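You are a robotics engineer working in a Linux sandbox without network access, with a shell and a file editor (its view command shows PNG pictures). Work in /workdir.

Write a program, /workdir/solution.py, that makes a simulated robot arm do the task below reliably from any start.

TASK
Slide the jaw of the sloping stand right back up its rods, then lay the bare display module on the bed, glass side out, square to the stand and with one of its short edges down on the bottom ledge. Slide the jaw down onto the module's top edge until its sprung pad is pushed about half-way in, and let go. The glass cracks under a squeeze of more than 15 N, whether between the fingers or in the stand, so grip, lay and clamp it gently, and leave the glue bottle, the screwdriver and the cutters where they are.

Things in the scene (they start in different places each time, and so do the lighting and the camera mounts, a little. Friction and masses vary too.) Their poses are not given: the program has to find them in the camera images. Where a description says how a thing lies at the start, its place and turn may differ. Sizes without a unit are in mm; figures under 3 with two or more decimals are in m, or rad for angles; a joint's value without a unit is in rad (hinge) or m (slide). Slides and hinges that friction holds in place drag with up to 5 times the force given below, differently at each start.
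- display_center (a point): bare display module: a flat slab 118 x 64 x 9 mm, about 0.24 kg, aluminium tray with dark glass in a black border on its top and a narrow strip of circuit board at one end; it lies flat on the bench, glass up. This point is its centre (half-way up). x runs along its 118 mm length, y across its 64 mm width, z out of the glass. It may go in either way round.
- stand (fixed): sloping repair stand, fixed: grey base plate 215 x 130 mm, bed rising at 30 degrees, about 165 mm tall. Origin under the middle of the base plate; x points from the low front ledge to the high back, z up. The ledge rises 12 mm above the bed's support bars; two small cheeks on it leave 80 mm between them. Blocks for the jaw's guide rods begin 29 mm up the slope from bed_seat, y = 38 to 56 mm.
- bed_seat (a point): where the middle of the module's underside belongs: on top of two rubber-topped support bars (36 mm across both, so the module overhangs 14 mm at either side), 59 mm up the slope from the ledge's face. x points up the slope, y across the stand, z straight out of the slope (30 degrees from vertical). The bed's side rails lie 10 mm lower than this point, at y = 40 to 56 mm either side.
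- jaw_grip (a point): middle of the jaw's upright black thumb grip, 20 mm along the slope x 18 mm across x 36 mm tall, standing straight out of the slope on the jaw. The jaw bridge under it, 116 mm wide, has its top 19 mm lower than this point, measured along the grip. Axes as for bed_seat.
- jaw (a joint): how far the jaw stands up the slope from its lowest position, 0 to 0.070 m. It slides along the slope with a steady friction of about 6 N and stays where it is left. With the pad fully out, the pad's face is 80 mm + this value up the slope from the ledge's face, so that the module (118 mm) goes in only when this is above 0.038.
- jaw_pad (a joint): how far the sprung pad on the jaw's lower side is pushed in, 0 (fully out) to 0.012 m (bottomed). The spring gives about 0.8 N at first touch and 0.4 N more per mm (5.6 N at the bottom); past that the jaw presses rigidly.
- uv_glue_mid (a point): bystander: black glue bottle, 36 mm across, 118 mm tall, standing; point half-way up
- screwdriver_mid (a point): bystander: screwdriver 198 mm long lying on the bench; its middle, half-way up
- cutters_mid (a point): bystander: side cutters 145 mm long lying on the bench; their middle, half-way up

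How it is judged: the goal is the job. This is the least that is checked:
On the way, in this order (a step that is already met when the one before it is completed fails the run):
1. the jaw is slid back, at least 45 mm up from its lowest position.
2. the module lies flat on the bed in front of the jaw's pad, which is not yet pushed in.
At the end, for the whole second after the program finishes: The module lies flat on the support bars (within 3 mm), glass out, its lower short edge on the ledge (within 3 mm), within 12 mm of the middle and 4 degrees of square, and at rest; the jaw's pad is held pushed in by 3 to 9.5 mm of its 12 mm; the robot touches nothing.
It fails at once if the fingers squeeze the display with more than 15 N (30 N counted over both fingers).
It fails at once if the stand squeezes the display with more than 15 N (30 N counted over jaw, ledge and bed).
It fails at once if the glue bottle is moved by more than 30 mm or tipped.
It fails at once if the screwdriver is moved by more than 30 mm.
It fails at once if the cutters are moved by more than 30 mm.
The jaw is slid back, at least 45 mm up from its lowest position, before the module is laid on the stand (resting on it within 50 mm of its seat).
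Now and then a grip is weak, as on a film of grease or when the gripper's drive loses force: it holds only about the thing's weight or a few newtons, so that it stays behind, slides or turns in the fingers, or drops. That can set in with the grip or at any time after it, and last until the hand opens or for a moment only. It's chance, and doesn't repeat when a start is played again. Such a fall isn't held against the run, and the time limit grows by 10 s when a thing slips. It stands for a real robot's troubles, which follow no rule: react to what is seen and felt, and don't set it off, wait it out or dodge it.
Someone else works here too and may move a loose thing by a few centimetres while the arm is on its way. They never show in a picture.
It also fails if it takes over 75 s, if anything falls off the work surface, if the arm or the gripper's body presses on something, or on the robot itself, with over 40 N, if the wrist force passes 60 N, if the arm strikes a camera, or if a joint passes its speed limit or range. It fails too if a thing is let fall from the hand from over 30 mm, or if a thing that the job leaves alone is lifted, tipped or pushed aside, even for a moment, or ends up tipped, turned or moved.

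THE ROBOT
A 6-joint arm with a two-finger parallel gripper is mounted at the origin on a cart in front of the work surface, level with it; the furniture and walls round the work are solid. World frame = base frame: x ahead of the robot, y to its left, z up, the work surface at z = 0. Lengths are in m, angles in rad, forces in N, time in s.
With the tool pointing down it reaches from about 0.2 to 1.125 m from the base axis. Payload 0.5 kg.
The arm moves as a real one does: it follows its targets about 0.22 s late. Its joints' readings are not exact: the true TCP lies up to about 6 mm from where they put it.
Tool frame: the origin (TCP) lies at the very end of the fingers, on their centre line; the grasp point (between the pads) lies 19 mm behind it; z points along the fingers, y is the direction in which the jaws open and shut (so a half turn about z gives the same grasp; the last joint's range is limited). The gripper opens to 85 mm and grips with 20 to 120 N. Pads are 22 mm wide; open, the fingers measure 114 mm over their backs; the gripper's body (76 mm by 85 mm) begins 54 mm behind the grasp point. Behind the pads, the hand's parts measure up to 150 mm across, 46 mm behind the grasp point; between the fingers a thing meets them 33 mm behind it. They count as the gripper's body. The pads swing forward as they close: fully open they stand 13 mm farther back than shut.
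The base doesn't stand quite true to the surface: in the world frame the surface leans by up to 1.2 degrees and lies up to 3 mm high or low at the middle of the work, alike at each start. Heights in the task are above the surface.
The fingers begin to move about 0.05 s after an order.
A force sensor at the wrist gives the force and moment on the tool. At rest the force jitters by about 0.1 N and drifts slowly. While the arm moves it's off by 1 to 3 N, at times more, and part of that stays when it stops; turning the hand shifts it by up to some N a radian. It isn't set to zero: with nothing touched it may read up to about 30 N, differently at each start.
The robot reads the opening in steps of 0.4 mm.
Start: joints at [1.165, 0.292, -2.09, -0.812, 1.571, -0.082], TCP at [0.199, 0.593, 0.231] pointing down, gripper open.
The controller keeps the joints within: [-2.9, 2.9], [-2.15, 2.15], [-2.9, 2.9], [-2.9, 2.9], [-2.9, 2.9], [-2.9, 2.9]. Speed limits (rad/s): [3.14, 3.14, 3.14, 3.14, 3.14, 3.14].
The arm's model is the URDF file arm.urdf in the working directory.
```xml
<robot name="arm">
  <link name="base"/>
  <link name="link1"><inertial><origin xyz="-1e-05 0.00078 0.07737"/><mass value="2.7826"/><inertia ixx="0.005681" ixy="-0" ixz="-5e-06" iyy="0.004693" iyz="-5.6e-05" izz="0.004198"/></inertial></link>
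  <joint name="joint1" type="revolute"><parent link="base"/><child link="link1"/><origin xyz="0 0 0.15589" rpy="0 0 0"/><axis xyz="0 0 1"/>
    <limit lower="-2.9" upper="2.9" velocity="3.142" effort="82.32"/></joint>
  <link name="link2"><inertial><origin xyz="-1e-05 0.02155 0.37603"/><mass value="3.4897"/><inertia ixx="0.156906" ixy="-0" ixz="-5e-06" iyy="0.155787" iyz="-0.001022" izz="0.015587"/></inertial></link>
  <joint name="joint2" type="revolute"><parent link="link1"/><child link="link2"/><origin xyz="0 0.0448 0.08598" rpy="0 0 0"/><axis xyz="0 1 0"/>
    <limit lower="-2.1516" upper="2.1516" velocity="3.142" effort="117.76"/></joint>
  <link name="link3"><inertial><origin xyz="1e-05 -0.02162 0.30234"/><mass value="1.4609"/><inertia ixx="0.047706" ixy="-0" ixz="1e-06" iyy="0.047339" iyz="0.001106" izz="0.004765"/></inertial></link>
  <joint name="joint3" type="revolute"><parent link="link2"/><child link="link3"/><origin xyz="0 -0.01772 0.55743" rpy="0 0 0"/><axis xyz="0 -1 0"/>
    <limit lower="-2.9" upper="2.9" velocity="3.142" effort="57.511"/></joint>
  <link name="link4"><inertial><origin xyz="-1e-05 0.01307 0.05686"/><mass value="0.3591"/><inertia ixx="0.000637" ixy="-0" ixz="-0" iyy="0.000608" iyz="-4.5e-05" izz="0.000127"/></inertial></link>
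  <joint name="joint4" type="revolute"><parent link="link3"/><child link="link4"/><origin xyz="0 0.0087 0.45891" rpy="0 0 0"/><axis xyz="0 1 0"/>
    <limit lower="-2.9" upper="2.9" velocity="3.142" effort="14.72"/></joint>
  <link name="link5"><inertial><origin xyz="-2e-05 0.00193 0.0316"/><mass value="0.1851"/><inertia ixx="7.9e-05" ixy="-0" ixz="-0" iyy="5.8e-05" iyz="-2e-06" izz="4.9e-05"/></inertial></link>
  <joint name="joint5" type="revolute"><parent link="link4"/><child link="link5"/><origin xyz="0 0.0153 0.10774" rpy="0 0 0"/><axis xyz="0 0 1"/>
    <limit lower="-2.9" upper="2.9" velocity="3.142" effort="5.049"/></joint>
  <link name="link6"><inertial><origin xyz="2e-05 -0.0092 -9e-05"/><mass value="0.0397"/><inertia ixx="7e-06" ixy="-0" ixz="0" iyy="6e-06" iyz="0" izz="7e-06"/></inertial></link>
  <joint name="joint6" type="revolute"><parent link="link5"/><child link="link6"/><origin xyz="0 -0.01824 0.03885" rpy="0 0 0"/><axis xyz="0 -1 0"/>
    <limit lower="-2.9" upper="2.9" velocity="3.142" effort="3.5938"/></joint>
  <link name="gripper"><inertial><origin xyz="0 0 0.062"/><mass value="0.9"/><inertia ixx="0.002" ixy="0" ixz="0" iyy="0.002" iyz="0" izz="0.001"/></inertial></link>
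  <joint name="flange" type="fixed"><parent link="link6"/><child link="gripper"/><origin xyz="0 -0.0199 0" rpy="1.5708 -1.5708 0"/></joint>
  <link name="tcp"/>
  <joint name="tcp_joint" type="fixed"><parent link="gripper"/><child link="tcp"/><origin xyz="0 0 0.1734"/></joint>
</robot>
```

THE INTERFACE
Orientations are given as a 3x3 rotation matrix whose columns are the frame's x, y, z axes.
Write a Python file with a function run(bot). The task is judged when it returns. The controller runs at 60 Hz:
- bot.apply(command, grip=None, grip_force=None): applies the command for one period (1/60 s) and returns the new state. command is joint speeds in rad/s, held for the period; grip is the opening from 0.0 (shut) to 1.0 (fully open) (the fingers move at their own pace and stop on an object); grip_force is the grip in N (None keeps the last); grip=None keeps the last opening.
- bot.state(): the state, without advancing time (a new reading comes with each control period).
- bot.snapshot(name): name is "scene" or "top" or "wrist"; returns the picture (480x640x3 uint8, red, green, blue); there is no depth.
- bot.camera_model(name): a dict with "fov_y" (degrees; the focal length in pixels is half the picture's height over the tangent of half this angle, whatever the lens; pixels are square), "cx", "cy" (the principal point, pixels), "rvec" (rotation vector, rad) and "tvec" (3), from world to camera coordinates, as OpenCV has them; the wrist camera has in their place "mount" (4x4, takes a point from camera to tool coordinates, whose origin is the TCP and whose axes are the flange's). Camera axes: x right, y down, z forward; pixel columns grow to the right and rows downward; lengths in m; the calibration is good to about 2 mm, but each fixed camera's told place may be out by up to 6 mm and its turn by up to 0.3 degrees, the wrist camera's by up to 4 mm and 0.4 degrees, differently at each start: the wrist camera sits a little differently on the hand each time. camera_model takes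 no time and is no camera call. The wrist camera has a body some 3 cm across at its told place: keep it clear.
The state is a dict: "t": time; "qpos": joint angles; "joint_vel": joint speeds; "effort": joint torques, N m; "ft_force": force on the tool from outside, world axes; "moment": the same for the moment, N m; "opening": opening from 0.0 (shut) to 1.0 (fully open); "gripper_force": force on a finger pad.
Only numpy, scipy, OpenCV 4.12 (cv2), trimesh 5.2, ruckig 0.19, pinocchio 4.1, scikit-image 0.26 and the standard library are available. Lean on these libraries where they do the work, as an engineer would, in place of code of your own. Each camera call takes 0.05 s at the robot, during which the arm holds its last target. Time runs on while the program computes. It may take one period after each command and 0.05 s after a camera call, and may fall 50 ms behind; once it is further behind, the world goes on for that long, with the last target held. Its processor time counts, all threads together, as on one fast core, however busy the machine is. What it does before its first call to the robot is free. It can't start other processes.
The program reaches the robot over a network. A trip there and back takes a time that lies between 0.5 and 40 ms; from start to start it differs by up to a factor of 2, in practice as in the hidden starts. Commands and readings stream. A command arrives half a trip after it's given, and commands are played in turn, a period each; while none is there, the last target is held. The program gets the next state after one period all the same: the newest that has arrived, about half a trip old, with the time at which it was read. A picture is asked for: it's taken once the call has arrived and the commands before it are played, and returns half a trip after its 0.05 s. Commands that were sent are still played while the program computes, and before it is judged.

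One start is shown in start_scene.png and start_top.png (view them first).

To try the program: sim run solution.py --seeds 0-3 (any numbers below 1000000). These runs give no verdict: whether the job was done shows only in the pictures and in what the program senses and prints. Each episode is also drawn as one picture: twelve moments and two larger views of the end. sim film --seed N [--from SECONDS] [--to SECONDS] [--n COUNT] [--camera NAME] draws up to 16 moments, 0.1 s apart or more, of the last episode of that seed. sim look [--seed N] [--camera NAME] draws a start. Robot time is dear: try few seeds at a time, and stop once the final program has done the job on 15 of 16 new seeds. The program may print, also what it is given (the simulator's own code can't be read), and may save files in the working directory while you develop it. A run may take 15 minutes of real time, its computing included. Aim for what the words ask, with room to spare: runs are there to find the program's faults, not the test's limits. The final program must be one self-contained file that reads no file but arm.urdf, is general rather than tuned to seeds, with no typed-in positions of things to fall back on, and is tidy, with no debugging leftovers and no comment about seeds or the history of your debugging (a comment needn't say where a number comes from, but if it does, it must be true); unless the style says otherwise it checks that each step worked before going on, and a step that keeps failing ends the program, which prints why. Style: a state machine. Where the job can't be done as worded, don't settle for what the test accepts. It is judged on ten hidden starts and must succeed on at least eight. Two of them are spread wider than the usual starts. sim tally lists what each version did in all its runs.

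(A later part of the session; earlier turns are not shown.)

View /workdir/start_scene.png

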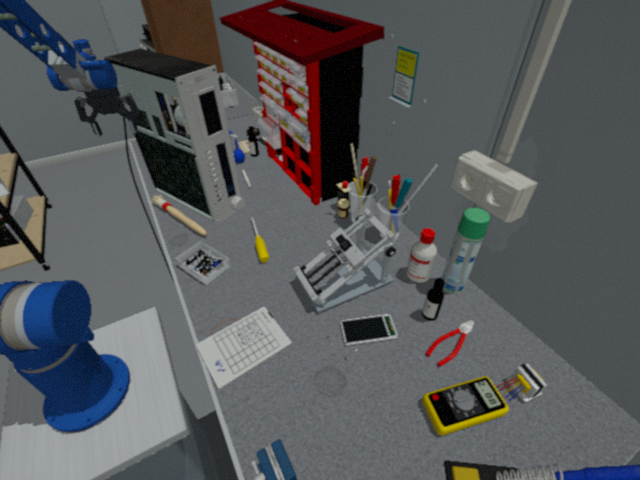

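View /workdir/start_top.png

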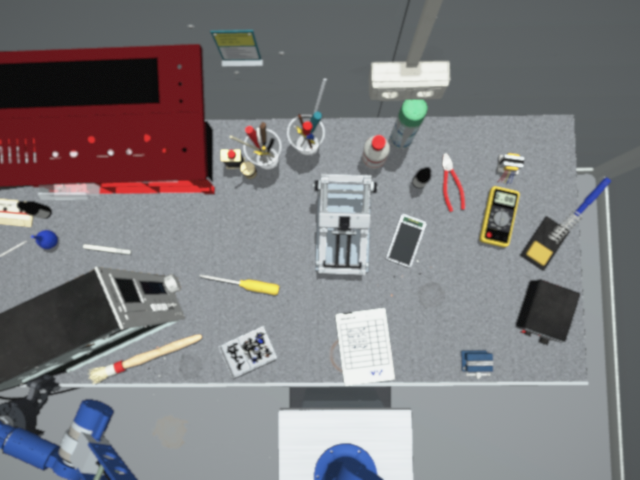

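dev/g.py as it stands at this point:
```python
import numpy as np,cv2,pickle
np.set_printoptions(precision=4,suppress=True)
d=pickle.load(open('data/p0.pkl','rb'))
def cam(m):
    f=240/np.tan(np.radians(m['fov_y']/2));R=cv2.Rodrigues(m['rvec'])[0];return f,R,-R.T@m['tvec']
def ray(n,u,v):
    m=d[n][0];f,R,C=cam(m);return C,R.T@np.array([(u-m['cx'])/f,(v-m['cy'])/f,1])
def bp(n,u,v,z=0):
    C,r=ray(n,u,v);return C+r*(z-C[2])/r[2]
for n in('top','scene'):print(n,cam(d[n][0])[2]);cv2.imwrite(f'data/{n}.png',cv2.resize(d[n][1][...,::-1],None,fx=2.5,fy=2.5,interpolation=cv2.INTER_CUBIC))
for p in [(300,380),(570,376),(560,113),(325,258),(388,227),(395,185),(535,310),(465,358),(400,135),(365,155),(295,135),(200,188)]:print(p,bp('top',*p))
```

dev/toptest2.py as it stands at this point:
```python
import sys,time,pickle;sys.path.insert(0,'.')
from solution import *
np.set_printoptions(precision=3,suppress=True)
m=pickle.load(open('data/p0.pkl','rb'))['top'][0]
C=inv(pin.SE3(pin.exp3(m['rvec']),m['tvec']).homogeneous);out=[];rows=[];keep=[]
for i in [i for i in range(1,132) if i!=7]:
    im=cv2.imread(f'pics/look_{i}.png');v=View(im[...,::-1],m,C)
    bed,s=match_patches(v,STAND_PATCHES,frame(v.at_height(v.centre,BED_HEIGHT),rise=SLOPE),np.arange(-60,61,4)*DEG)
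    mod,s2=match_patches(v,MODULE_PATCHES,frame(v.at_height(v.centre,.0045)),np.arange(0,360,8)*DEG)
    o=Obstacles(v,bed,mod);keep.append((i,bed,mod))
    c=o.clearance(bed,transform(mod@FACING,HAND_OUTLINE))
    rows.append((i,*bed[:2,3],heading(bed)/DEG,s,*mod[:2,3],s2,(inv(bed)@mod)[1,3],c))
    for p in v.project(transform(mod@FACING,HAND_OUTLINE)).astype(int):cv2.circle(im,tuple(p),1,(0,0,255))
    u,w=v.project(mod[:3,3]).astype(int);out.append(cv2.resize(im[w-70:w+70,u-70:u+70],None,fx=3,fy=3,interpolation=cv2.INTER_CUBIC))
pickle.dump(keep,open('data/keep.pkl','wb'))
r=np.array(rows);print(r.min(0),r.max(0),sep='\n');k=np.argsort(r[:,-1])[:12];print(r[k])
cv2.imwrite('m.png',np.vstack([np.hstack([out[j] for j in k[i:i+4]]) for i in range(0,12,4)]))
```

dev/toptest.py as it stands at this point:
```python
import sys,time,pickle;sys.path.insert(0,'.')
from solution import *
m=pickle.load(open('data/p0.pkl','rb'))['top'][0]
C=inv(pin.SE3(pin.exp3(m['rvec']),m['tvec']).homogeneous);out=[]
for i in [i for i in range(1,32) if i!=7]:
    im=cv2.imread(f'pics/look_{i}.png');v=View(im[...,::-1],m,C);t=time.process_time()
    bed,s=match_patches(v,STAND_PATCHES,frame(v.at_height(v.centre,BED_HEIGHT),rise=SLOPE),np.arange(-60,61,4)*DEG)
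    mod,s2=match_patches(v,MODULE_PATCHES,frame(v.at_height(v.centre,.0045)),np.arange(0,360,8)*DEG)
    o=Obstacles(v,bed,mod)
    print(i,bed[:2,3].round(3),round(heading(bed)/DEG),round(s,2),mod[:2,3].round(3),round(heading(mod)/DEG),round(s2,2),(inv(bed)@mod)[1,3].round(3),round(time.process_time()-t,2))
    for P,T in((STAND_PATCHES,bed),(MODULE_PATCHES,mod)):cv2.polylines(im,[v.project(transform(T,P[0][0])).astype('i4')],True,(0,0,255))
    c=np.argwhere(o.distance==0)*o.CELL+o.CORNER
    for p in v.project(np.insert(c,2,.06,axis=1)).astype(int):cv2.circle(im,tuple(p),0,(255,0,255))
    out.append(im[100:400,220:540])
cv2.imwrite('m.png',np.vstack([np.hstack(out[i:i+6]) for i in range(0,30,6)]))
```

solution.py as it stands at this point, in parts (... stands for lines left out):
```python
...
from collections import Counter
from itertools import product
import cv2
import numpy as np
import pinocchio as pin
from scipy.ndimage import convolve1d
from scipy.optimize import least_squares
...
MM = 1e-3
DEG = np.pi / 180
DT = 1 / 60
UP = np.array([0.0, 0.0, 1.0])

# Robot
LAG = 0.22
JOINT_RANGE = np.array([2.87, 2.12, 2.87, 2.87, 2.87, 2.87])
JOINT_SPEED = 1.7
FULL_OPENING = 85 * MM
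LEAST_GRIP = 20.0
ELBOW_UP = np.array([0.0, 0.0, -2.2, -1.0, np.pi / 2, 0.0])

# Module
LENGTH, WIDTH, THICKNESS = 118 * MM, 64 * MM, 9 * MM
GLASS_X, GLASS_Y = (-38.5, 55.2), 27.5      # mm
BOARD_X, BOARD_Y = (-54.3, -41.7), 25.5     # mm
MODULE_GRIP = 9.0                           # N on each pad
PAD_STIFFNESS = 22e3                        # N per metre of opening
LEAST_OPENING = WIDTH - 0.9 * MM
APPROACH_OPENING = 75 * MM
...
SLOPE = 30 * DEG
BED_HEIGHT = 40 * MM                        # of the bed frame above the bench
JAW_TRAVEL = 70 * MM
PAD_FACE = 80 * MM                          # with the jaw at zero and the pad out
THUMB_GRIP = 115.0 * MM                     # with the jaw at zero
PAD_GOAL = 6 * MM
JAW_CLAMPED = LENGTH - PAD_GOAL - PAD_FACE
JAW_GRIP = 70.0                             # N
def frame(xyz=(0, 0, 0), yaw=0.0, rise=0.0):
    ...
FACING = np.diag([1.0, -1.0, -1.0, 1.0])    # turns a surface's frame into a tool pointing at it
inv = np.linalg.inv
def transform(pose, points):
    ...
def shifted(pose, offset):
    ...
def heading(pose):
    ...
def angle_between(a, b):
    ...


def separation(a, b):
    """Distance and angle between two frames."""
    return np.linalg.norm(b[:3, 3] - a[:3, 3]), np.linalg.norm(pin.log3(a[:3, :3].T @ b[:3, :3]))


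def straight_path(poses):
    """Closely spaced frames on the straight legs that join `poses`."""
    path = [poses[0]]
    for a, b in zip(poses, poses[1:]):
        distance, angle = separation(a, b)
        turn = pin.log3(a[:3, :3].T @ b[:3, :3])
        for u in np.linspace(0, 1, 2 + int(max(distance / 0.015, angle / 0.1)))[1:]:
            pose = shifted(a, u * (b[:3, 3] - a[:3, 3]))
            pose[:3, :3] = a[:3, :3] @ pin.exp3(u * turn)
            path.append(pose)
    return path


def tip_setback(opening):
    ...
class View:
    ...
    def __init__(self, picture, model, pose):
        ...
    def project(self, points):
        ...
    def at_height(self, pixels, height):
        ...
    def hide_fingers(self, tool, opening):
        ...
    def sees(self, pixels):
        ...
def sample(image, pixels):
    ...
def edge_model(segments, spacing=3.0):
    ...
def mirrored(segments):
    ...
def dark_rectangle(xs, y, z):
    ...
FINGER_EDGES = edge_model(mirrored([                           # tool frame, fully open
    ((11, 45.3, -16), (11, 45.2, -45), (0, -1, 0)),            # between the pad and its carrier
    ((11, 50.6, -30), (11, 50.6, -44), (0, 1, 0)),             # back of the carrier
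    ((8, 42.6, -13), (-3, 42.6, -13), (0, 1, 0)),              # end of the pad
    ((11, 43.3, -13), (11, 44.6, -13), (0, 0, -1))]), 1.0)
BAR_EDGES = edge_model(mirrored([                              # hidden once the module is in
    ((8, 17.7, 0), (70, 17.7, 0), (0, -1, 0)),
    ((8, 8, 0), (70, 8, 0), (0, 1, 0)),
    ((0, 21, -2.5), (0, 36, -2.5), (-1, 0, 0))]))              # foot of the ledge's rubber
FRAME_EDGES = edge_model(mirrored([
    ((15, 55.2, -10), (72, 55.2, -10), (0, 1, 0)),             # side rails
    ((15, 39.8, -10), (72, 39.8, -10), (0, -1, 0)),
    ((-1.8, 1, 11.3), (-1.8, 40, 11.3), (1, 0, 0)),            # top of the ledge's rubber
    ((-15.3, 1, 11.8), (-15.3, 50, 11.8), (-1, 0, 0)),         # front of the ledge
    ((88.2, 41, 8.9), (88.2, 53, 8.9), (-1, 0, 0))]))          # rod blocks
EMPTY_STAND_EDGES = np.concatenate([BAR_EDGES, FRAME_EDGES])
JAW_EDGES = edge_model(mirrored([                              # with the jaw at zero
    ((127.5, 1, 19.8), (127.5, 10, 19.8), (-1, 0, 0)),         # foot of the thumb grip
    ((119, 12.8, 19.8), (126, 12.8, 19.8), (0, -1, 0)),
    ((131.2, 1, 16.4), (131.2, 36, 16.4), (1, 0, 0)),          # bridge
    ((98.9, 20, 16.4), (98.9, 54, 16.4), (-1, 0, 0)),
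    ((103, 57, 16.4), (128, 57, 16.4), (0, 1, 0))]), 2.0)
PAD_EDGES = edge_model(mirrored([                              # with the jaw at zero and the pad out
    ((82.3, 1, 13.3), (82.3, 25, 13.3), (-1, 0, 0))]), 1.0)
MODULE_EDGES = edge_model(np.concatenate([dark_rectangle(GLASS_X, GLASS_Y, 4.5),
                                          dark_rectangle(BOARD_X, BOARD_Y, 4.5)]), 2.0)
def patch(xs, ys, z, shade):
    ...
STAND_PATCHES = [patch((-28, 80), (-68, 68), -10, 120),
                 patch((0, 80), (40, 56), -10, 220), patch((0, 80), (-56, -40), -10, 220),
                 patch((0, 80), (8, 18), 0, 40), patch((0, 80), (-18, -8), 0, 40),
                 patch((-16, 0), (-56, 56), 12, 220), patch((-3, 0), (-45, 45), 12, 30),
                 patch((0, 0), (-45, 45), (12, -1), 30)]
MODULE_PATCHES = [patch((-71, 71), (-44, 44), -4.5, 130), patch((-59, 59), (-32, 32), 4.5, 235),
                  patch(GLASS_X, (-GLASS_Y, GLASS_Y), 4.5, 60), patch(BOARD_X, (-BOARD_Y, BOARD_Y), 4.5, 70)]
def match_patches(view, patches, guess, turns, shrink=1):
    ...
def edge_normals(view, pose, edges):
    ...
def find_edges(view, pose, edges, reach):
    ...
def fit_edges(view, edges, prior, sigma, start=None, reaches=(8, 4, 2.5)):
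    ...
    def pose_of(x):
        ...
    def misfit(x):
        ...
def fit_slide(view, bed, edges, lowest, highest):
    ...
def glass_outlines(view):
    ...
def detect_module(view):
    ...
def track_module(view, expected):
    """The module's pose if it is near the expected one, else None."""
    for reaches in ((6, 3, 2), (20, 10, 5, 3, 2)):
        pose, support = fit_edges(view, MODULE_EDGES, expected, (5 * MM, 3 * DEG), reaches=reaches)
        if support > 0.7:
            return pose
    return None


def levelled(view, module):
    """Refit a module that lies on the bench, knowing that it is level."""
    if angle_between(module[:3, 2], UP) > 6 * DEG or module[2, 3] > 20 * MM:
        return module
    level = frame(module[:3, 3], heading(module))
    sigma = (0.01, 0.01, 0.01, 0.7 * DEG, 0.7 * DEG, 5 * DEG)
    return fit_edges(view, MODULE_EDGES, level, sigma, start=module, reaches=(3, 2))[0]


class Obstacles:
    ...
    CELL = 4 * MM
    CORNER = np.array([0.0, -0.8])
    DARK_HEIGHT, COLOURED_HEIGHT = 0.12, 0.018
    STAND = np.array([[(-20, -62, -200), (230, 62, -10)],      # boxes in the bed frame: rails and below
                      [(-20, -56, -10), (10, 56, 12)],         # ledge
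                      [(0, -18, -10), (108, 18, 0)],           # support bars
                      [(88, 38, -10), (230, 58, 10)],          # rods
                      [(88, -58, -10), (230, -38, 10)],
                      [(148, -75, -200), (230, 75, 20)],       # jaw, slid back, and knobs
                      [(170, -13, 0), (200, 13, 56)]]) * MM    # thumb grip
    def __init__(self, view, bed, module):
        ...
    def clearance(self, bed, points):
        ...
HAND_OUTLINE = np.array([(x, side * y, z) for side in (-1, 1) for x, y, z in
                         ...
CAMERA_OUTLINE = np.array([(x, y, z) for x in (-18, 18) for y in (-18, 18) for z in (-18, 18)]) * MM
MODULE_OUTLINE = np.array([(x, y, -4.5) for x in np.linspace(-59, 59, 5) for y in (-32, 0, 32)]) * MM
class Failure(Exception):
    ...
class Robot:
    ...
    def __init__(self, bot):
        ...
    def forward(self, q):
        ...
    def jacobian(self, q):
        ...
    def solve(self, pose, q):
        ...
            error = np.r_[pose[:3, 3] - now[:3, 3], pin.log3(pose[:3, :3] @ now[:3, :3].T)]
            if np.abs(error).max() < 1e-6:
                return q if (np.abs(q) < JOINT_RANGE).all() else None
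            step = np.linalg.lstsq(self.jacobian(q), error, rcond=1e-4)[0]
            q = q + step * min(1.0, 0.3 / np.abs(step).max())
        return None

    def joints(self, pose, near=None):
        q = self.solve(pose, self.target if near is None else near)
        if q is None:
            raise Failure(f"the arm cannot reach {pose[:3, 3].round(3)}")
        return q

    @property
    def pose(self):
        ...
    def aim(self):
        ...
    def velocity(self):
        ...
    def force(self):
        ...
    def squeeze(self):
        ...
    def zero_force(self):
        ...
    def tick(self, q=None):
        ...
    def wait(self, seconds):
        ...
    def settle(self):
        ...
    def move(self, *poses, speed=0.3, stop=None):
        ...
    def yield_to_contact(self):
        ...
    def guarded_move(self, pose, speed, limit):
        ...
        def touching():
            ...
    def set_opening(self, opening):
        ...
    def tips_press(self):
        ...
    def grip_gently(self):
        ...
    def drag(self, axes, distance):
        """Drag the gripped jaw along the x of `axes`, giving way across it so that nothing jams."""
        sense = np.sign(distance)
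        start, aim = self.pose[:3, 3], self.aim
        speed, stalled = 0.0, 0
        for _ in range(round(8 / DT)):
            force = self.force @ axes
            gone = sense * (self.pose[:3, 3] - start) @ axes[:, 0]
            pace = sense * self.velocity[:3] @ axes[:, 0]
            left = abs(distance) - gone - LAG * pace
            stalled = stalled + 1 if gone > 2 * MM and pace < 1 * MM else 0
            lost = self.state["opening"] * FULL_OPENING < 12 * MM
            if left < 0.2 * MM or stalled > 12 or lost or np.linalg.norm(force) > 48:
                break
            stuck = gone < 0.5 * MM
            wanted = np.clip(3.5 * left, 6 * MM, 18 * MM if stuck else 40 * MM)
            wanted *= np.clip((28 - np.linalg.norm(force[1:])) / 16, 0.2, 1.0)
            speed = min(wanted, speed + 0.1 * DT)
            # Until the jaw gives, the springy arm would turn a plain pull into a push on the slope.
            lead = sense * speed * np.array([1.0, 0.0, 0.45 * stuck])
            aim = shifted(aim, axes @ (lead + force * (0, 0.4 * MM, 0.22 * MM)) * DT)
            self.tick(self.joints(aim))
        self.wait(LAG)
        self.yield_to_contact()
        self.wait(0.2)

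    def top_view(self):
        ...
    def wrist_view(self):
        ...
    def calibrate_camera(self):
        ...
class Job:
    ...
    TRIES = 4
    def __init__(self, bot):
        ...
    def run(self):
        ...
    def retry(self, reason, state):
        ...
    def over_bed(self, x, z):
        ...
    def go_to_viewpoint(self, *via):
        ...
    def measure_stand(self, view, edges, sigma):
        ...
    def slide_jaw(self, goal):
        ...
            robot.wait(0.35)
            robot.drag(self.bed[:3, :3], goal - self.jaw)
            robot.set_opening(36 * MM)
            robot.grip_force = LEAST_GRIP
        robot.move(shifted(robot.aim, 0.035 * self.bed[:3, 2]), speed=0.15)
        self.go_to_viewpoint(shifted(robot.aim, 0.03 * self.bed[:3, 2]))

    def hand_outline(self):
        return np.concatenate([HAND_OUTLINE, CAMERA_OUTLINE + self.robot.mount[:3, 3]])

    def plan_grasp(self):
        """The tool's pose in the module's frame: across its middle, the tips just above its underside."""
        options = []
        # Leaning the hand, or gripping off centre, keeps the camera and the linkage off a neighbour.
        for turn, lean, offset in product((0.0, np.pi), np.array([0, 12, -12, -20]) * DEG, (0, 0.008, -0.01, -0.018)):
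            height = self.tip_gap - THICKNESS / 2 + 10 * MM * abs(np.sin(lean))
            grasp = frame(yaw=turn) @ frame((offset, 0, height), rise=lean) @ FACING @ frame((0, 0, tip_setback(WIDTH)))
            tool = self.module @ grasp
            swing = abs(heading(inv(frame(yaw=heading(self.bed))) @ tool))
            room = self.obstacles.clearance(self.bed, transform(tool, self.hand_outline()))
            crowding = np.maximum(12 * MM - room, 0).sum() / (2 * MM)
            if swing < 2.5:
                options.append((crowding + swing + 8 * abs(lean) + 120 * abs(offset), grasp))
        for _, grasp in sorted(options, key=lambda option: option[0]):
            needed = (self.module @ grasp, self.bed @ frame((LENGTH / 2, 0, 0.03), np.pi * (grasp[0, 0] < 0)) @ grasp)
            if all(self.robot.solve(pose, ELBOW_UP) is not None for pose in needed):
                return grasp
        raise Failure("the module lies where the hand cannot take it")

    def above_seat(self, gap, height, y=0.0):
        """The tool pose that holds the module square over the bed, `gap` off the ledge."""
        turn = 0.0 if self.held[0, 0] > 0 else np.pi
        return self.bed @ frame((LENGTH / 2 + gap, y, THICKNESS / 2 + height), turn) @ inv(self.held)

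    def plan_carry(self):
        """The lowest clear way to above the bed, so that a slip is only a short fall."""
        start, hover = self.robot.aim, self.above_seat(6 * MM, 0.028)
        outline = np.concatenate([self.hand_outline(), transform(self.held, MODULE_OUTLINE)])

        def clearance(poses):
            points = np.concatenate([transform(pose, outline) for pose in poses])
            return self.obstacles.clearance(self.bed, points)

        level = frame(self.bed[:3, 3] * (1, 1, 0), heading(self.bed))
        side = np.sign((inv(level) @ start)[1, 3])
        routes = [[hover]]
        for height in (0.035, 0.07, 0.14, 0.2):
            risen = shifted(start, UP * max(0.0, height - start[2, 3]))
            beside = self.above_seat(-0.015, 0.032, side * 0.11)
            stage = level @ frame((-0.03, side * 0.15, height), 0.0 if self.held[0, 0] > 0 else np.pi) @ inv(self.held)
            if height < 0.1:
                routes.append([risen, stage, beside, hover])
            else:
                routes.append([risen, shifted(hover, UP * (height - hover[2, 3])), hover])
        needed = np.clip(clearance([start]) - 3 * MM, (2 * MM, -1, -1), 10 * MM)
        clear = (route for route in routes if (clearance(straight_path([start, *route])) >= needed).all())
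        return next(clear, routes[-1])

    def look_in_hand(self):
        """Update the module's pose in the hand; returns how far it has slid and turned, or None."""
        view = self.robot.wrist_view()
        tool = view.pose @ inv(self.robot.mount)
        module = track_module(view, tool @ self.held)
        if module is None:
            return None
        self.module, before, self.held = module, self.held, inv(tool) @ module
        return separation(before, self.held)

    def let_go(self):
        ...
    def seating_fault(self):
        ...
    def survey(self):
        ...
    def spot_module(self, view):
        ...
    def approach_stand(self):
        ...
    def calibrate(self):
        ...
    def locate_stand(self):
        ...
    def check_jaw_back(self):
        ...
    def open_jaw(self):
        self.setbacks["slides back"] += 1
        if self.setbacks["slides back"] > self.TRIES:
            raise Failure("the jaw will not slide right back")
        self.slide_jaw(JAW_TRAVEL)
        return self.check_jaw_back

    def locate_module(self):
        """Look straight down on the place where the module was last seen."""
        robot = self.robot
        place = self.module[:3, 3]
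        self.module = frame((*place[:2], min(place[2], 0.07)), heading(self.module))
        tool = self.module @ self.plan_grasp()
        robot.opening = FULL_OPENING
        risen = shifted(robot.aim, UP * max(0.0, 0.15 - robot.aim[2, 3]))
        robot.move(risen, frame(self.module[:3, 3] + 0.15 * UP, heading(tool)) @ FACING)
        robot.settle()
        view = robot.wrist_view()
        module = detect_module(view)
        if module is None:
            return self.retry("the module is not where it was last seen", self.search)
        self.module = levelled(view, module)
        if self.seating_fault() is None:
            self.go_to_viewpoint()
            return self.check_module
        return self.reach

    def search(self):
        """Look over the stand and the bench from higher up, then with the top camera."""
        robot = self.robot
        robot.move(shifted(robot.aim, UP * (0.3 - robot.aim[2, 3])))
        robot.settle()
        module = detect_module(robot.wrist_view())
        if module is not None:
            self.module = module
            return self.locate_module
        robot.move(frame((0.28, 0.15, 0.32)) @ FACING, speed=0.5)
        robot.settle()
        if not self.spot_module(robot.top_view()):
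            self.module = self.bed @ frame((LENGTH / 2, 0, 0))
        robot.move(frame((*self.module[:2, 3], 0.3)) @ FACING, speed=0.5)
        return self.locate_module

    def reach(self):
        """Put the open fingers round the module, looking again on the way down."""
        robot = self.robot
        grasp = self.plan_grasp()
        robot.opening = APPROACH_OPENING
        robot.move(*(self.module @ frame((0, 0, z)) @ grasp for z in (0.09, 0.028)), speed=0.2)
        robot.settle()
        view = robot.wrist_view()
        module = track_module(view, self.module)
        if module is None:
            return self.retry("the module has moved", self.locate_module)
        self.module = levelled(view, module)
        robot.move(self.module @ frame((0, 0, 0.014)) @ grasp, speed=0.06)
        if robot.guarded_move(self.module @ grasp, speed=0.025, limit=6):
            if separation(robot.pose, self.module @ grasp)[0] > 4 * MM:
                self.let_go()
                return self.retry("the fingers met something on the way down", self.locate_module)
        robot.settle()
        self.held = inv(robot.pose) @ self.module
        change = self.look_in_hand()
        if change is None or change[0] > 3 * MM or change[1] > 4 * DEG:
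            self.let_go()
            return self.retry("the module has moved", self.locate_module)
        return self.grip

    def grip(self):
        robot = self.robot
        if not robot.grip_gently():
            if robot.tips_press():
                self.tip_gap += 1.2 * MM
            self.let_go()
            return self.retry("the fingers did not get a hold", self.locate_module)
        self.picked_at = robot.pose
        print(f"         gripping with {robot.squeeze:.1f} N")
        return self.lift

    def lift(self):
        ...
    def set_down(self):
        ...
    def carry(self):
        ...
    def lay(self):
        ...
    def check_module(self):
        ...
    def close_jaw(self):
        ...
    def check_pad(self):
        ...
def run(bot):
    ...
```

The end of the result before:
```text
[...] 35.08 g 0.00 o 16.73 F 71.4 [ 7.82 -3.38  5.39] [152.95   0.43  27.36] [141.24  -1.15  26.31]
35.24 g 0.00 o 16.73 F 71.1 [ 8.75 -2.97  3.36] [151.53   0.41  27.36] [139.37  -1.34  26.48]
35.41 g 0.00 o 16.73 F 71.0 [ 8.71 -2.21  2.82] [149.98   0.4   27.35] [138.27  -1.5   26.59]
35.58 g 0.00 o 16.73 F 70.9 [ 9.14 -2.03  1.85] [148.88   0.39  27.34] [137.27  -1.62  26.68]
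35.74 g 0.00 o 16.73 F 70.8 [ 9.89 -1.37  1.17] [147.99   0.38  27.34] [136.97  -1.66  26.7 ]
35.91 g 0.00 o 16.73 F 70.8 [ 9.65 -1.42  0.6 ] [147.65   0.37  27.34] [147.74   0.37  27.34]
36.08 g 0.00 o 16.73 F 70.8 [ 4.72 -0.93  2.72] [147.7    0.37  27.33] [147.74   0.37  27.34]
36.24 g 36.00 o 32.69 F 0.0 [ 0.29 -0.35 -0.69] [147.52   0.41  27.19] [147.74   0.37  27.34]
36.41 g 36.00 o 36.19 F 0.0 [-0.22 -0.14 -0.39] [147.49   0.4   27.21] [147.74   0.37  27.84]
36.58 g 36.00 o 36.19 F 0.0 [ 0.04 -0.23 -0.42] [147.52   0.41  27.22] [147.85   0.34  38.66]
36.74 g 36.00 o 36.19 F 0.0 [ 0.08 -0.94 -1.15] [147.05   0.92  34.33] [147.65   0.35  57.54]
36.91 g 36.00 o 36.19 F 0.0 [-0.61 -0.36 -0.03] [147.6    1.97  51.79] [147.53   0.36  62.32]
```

```bash
cd /workdir; cat dev/ed.py - > dev/e3.py <<'E'
between("    for reaches in ((6, 3, 2)","def levelled","""    fits = [fit_edges(view, MODULE_EDGES, expected, (5 * MM, 3 * DEG), reaches=reaches)
            for reaches in ((10, 5, 3, 2), (24, 12, 5, 3, 2))]
    pose, support = max(fits, key=lambda fit: fit[1])
    return pose if support > 0.65 else None


""")
R("""        self.picked_at = robot.pose
""","""        self.picked_at = robot.pose
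        self.held[1, 3] = 0.0       # the fingers centre it
""")
R("0.45 * stuck","0.2 * stuck")
R("""        self.wait(LAG)
        self.yield_to_contact()
        self.wait(0.2)
""","""        for _ in range(round(LAG / DT)):
            if travel() >= abs(distance):
                break
            self.tick()
        self.yield_to_contact()
        self.wait(0.2)
""")
R("""        speed, stalled = 0.0, 0
""","""        speed, stalled = 0.0, 0

        def travel():
            return sense * (self.pose[:3, 3] - start) @ axes[:, 0]

""")
R("""            force = self.force @ axes
            gone = sense * (self.pose[:3, 3] - start) @ axes[:, 0]
""","""            force, gone = self.force @ axes, travel()
""")
R("self.slide_jaw(JAW_TRAVEL)","self.slide_jaw(JAW_TRAVEL + 1.5 * MM)    # up to its stop")
R('''    def joints(self, pose, near=None):
''','''    def reaches(self, poses, q, margin=0.0):
        """Whether the arm can go from q through `poses`, staying `margin` off its joints' limits."""
        for pose in poses:
            q = self.solve(pose, q)
            if q is None or (np.abs(q) > JOINT_RANGE - margin).any():
                return False
        return True

    def joints(self, pose, near=None):
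''')
R("ELBOW_UP = np.array([0.0, 0.0, -2.2, -1.0, np.pi / 2, 0.0])\n","ELBOW_UP = np.array([0.0, 0.4, -2.4, -1.3, np.pi / 2, 0.0])\n")
R("""            swing = abs(heading(inv(frame(yaw=heading(self.bed))) @ tool))
""","""            swing = abs(self.swing(tool))
""")
between("            needed = (self.module @ grasp","        raise Failure(\"the module lies where","""            tool = self.module @ grasp
            laid = self.bed @ frame((LENGTH / 2, 0, 0.02), np.pi * (grasp[0, 0] < 0)) @ grasp
            if self.robot.reaches(straight_path([laid, tool], 0.1, 0.6), ELBOW_UP, margin=0.05):
                return grasp
""")
R("def straight_path(poses):","def straight_path(poses, step=0.015, turn_step=0.1):")
R("distance / 0.015, angle / 0.1","distance / step, angle / turn_step")
R("""    def hand_outline(self):
""",'''    def swing(self, tool):
        """How far the hand is turned from the way it works at the stand."""
        return heading(frame(yaw=-heading(self.bed)) @ tool)

    def fly_to(self, tool):
        """Rise, then go over to `tool`, turning the way round that keeps the wrist within its range."""
        here = self.robot.aim
        risen = shifted(here, UP * max(0.0, min(tool[2, 3], 0.2) - here[2, 3]))
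        middle = frame((risen[:3, 3] + tool[:3, 3]) / 2, heading(self.bed) + (self.swing(here) + self.swing(tool)) / 2)
        self.robot.move(risen, middle @ FACING, tool)

    def hand_outline(self):
''')
R("""        risen = shifted(robot.aim, UP * max(0.0, 0.15 - robot.aim[2, 3]))
        robot.move(risen, frame(self.module[:3, 3] + 0.15 * UP, heading(tool)) @ FACING)
""","""        self.fly_to(frame(self.module[:3, 3] + 0.15 * UP, heading(tool)) @ FACING)
""")
R("""        robot.move(*(self.module @ frame((0, 0, z)) @ grasp for z in (0.09, 0.028)), speed=0.2)
""","""        if abs(self.swing(self.module @ grasp) - self.swing(robot.aim)) > 0.3:
            self.fly_to(shifted(self.module @ grasp, 0.15 * UP))
        robot.move(*(self.module @ frame((0, 0, z)) @ grasp for z in (0.12, 0.028)), speed=0.2)
""")
between("        routes = [[hover]]","    def look_in_hand","""        turn = 0.0 if self.held[0, 0] > 0 else np.pi
        beside = self.bed @ frame((0.06, side * 0.11, 0.045), rise=-SLOPE / 2) @ frame(yaw=turn) @ inv(self.held)
        routes = [[hover]]
        for height in (0.035, 0.07, 0.14, 0.2):
            risen = shifted(start, UP * max(0.0, height - start[2, 3]))
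            if height < 0.1:
                routes += [[risen, level @ frame((x, side * 0.15, height), turn) @ inv(self.held), beside, hover]
                           for x in (0.0, -0.04)]
            else:
                routes.append([risen, shifted(hover, UP * (height - hover[2, 3])), hover])
        needed = np.clip(clearance([start]) - 3 * MM, (2 * MM, -1, -1), 10 * MM)
        for route in routes:
            path = straight_path([start, *route])
            if (clearance(path) >= needed).all() and self.robot.reaches(path, self.robot.target):
                return route
        return routes[-1]

""")
R("""        robot.move(frame((0.28, 0.15, 0.32)) @ FACING, speed=0.5)
""","""        self.fly_to(frame((0.33, 0.16, 0.32)) @ FACING)     # out of the top camera's way
""")
R("""        robot.move(frame((*self.module[:2, 3], 0.3)) @ FACING, speed=0.5)
""","""        self.fly_to(frame((*self.module[:2, 3], 0.3)) @ FACING)
""")
save()
E
python dev/e3.py; cat > dev/kin.py <<'E'
import sys,time,pickle;sys.path.insert(0,'.')
from solution import *
np.set_printoptions(precision=3,suppress=True)
d=pickle.load(open('data/p0.pkl','rb'));m=d['top'][0]
C=inv(pin.SE3(pin.exp3(m['rvec']),m['tvec']).homogeneous)
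class Bot:
    def __init__(s):s.q=np.array([1.165,0.292,-2.09,-0.812,1.571,-0.082]);s.t=0;s.Q=[]
    def state(s):return dict(t=s.t,qpos=s.q.copy(),joint_vel=np.zeros(6),ft_force=np.zeros(3),opening=1,gripper_force=8)
    def camera_model(s,n):return d[n][0]
    def apply(s,v,**k):s.q=s.q+v*DT;s.t+=DT;s.Q.append(s.q);return s.state()
from collections import Counter
cg,cr=Counter(),Counter();rng=np.random.default_rng(0);dx=float(sys.argv[1]);mx=np.zeros(6)
for i,bed,mod in pickle.load(open('data/keep.pkl','rb')):
    v=View(cv2.imread(f'pics/look_{i}.png')[...,::-1],m,C);b=Bot();j=Job(b);j.obstacles=Obstacles(v,bed,mod);r=j.robot
    j.bed=shifted(bed,(dx,0,0));j.obstacles.rough_bed=j.bed;j.module=mod;st='approach'
    try:
        j.approach_stand();j.go_to_viewpoint();st='jaw';r.move(j.over_bed(.115,.085),j.over_bed(.115,.026),j.over_bed(.185,.026));j.go_to_viewpoint();st='fly'
        j.fly_to(frame(mod[:3,3]+.15*UP,heading(mod@j.plan_grasp()))@FACING);j.module=mod=shifted(mod,np.r_[rng.normal(0,.005,2),0]);g=j.plan_grasp();st='reach'
        if abs(j.swing(mod@g)-j.swing(r.aim))>.3:j.fly_to(shifted(mod@g,.15*UP))
        r.move(mod@frame((0,0,.12))@g,mod@g);j.held=inv(g);room=j.obstacles.clearance(j.bed,transform(mod@g,j.hand_outline()))
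        r.move(shifted(r.aim,.022*UP));st='carry';route=j.plan_carry();r.move(*route);r.move(j.above_seat(-.003,0));j.go_to_viewpoint()
        cg[(round(np.arcsin(g[2,0])/DEG),round(g[0,3]*1e3*np.sign(g[0,0])))]+=1;cr[(len(route),round(route[0][2,3],2) if len(route)>1 else 0)]+=1
        if room.min()<.005:print(i,'room',room)
        mx=np.maximum(mx,np.abs(b.Q).max(0))
    except Failure as e:print(i,st,j.bed[:2,3],e)
print(cg,cr,mx,sep='\n')
E
python dev/kin.py 0 & python dev/kin.py -0.03 > k2; wait; cat k2; rm k2
```

```text
Counter({(0, 0): 118, (0, -10): 8, (0, -18): 1, (12, -17): 1, (12, 1): 1, (-12, 7): 1})
Counter({(4, np.float64(0.04)): 121, (1, 0): 9})
[1.165 1.037 2.862 2.775 1.807 2.142]
42 room [0.107 0.004 0.064]
106 approach [ 0.35  -0.012] the arm cannot reach [ 0.381 -0.009  0.185]
Counter({(0, 0): 116, (0, -10): 7, (-12, 7): 2, (-12, -1): 2, (0, 8): 1, (12, 1): 1})
Counter({(4, np.float64(0.04)): 122, (1, 0): 6, (4, np.float64(0.07)): 1})
[1.165 1.025 2.859 2.77  1.818 2.137]
```

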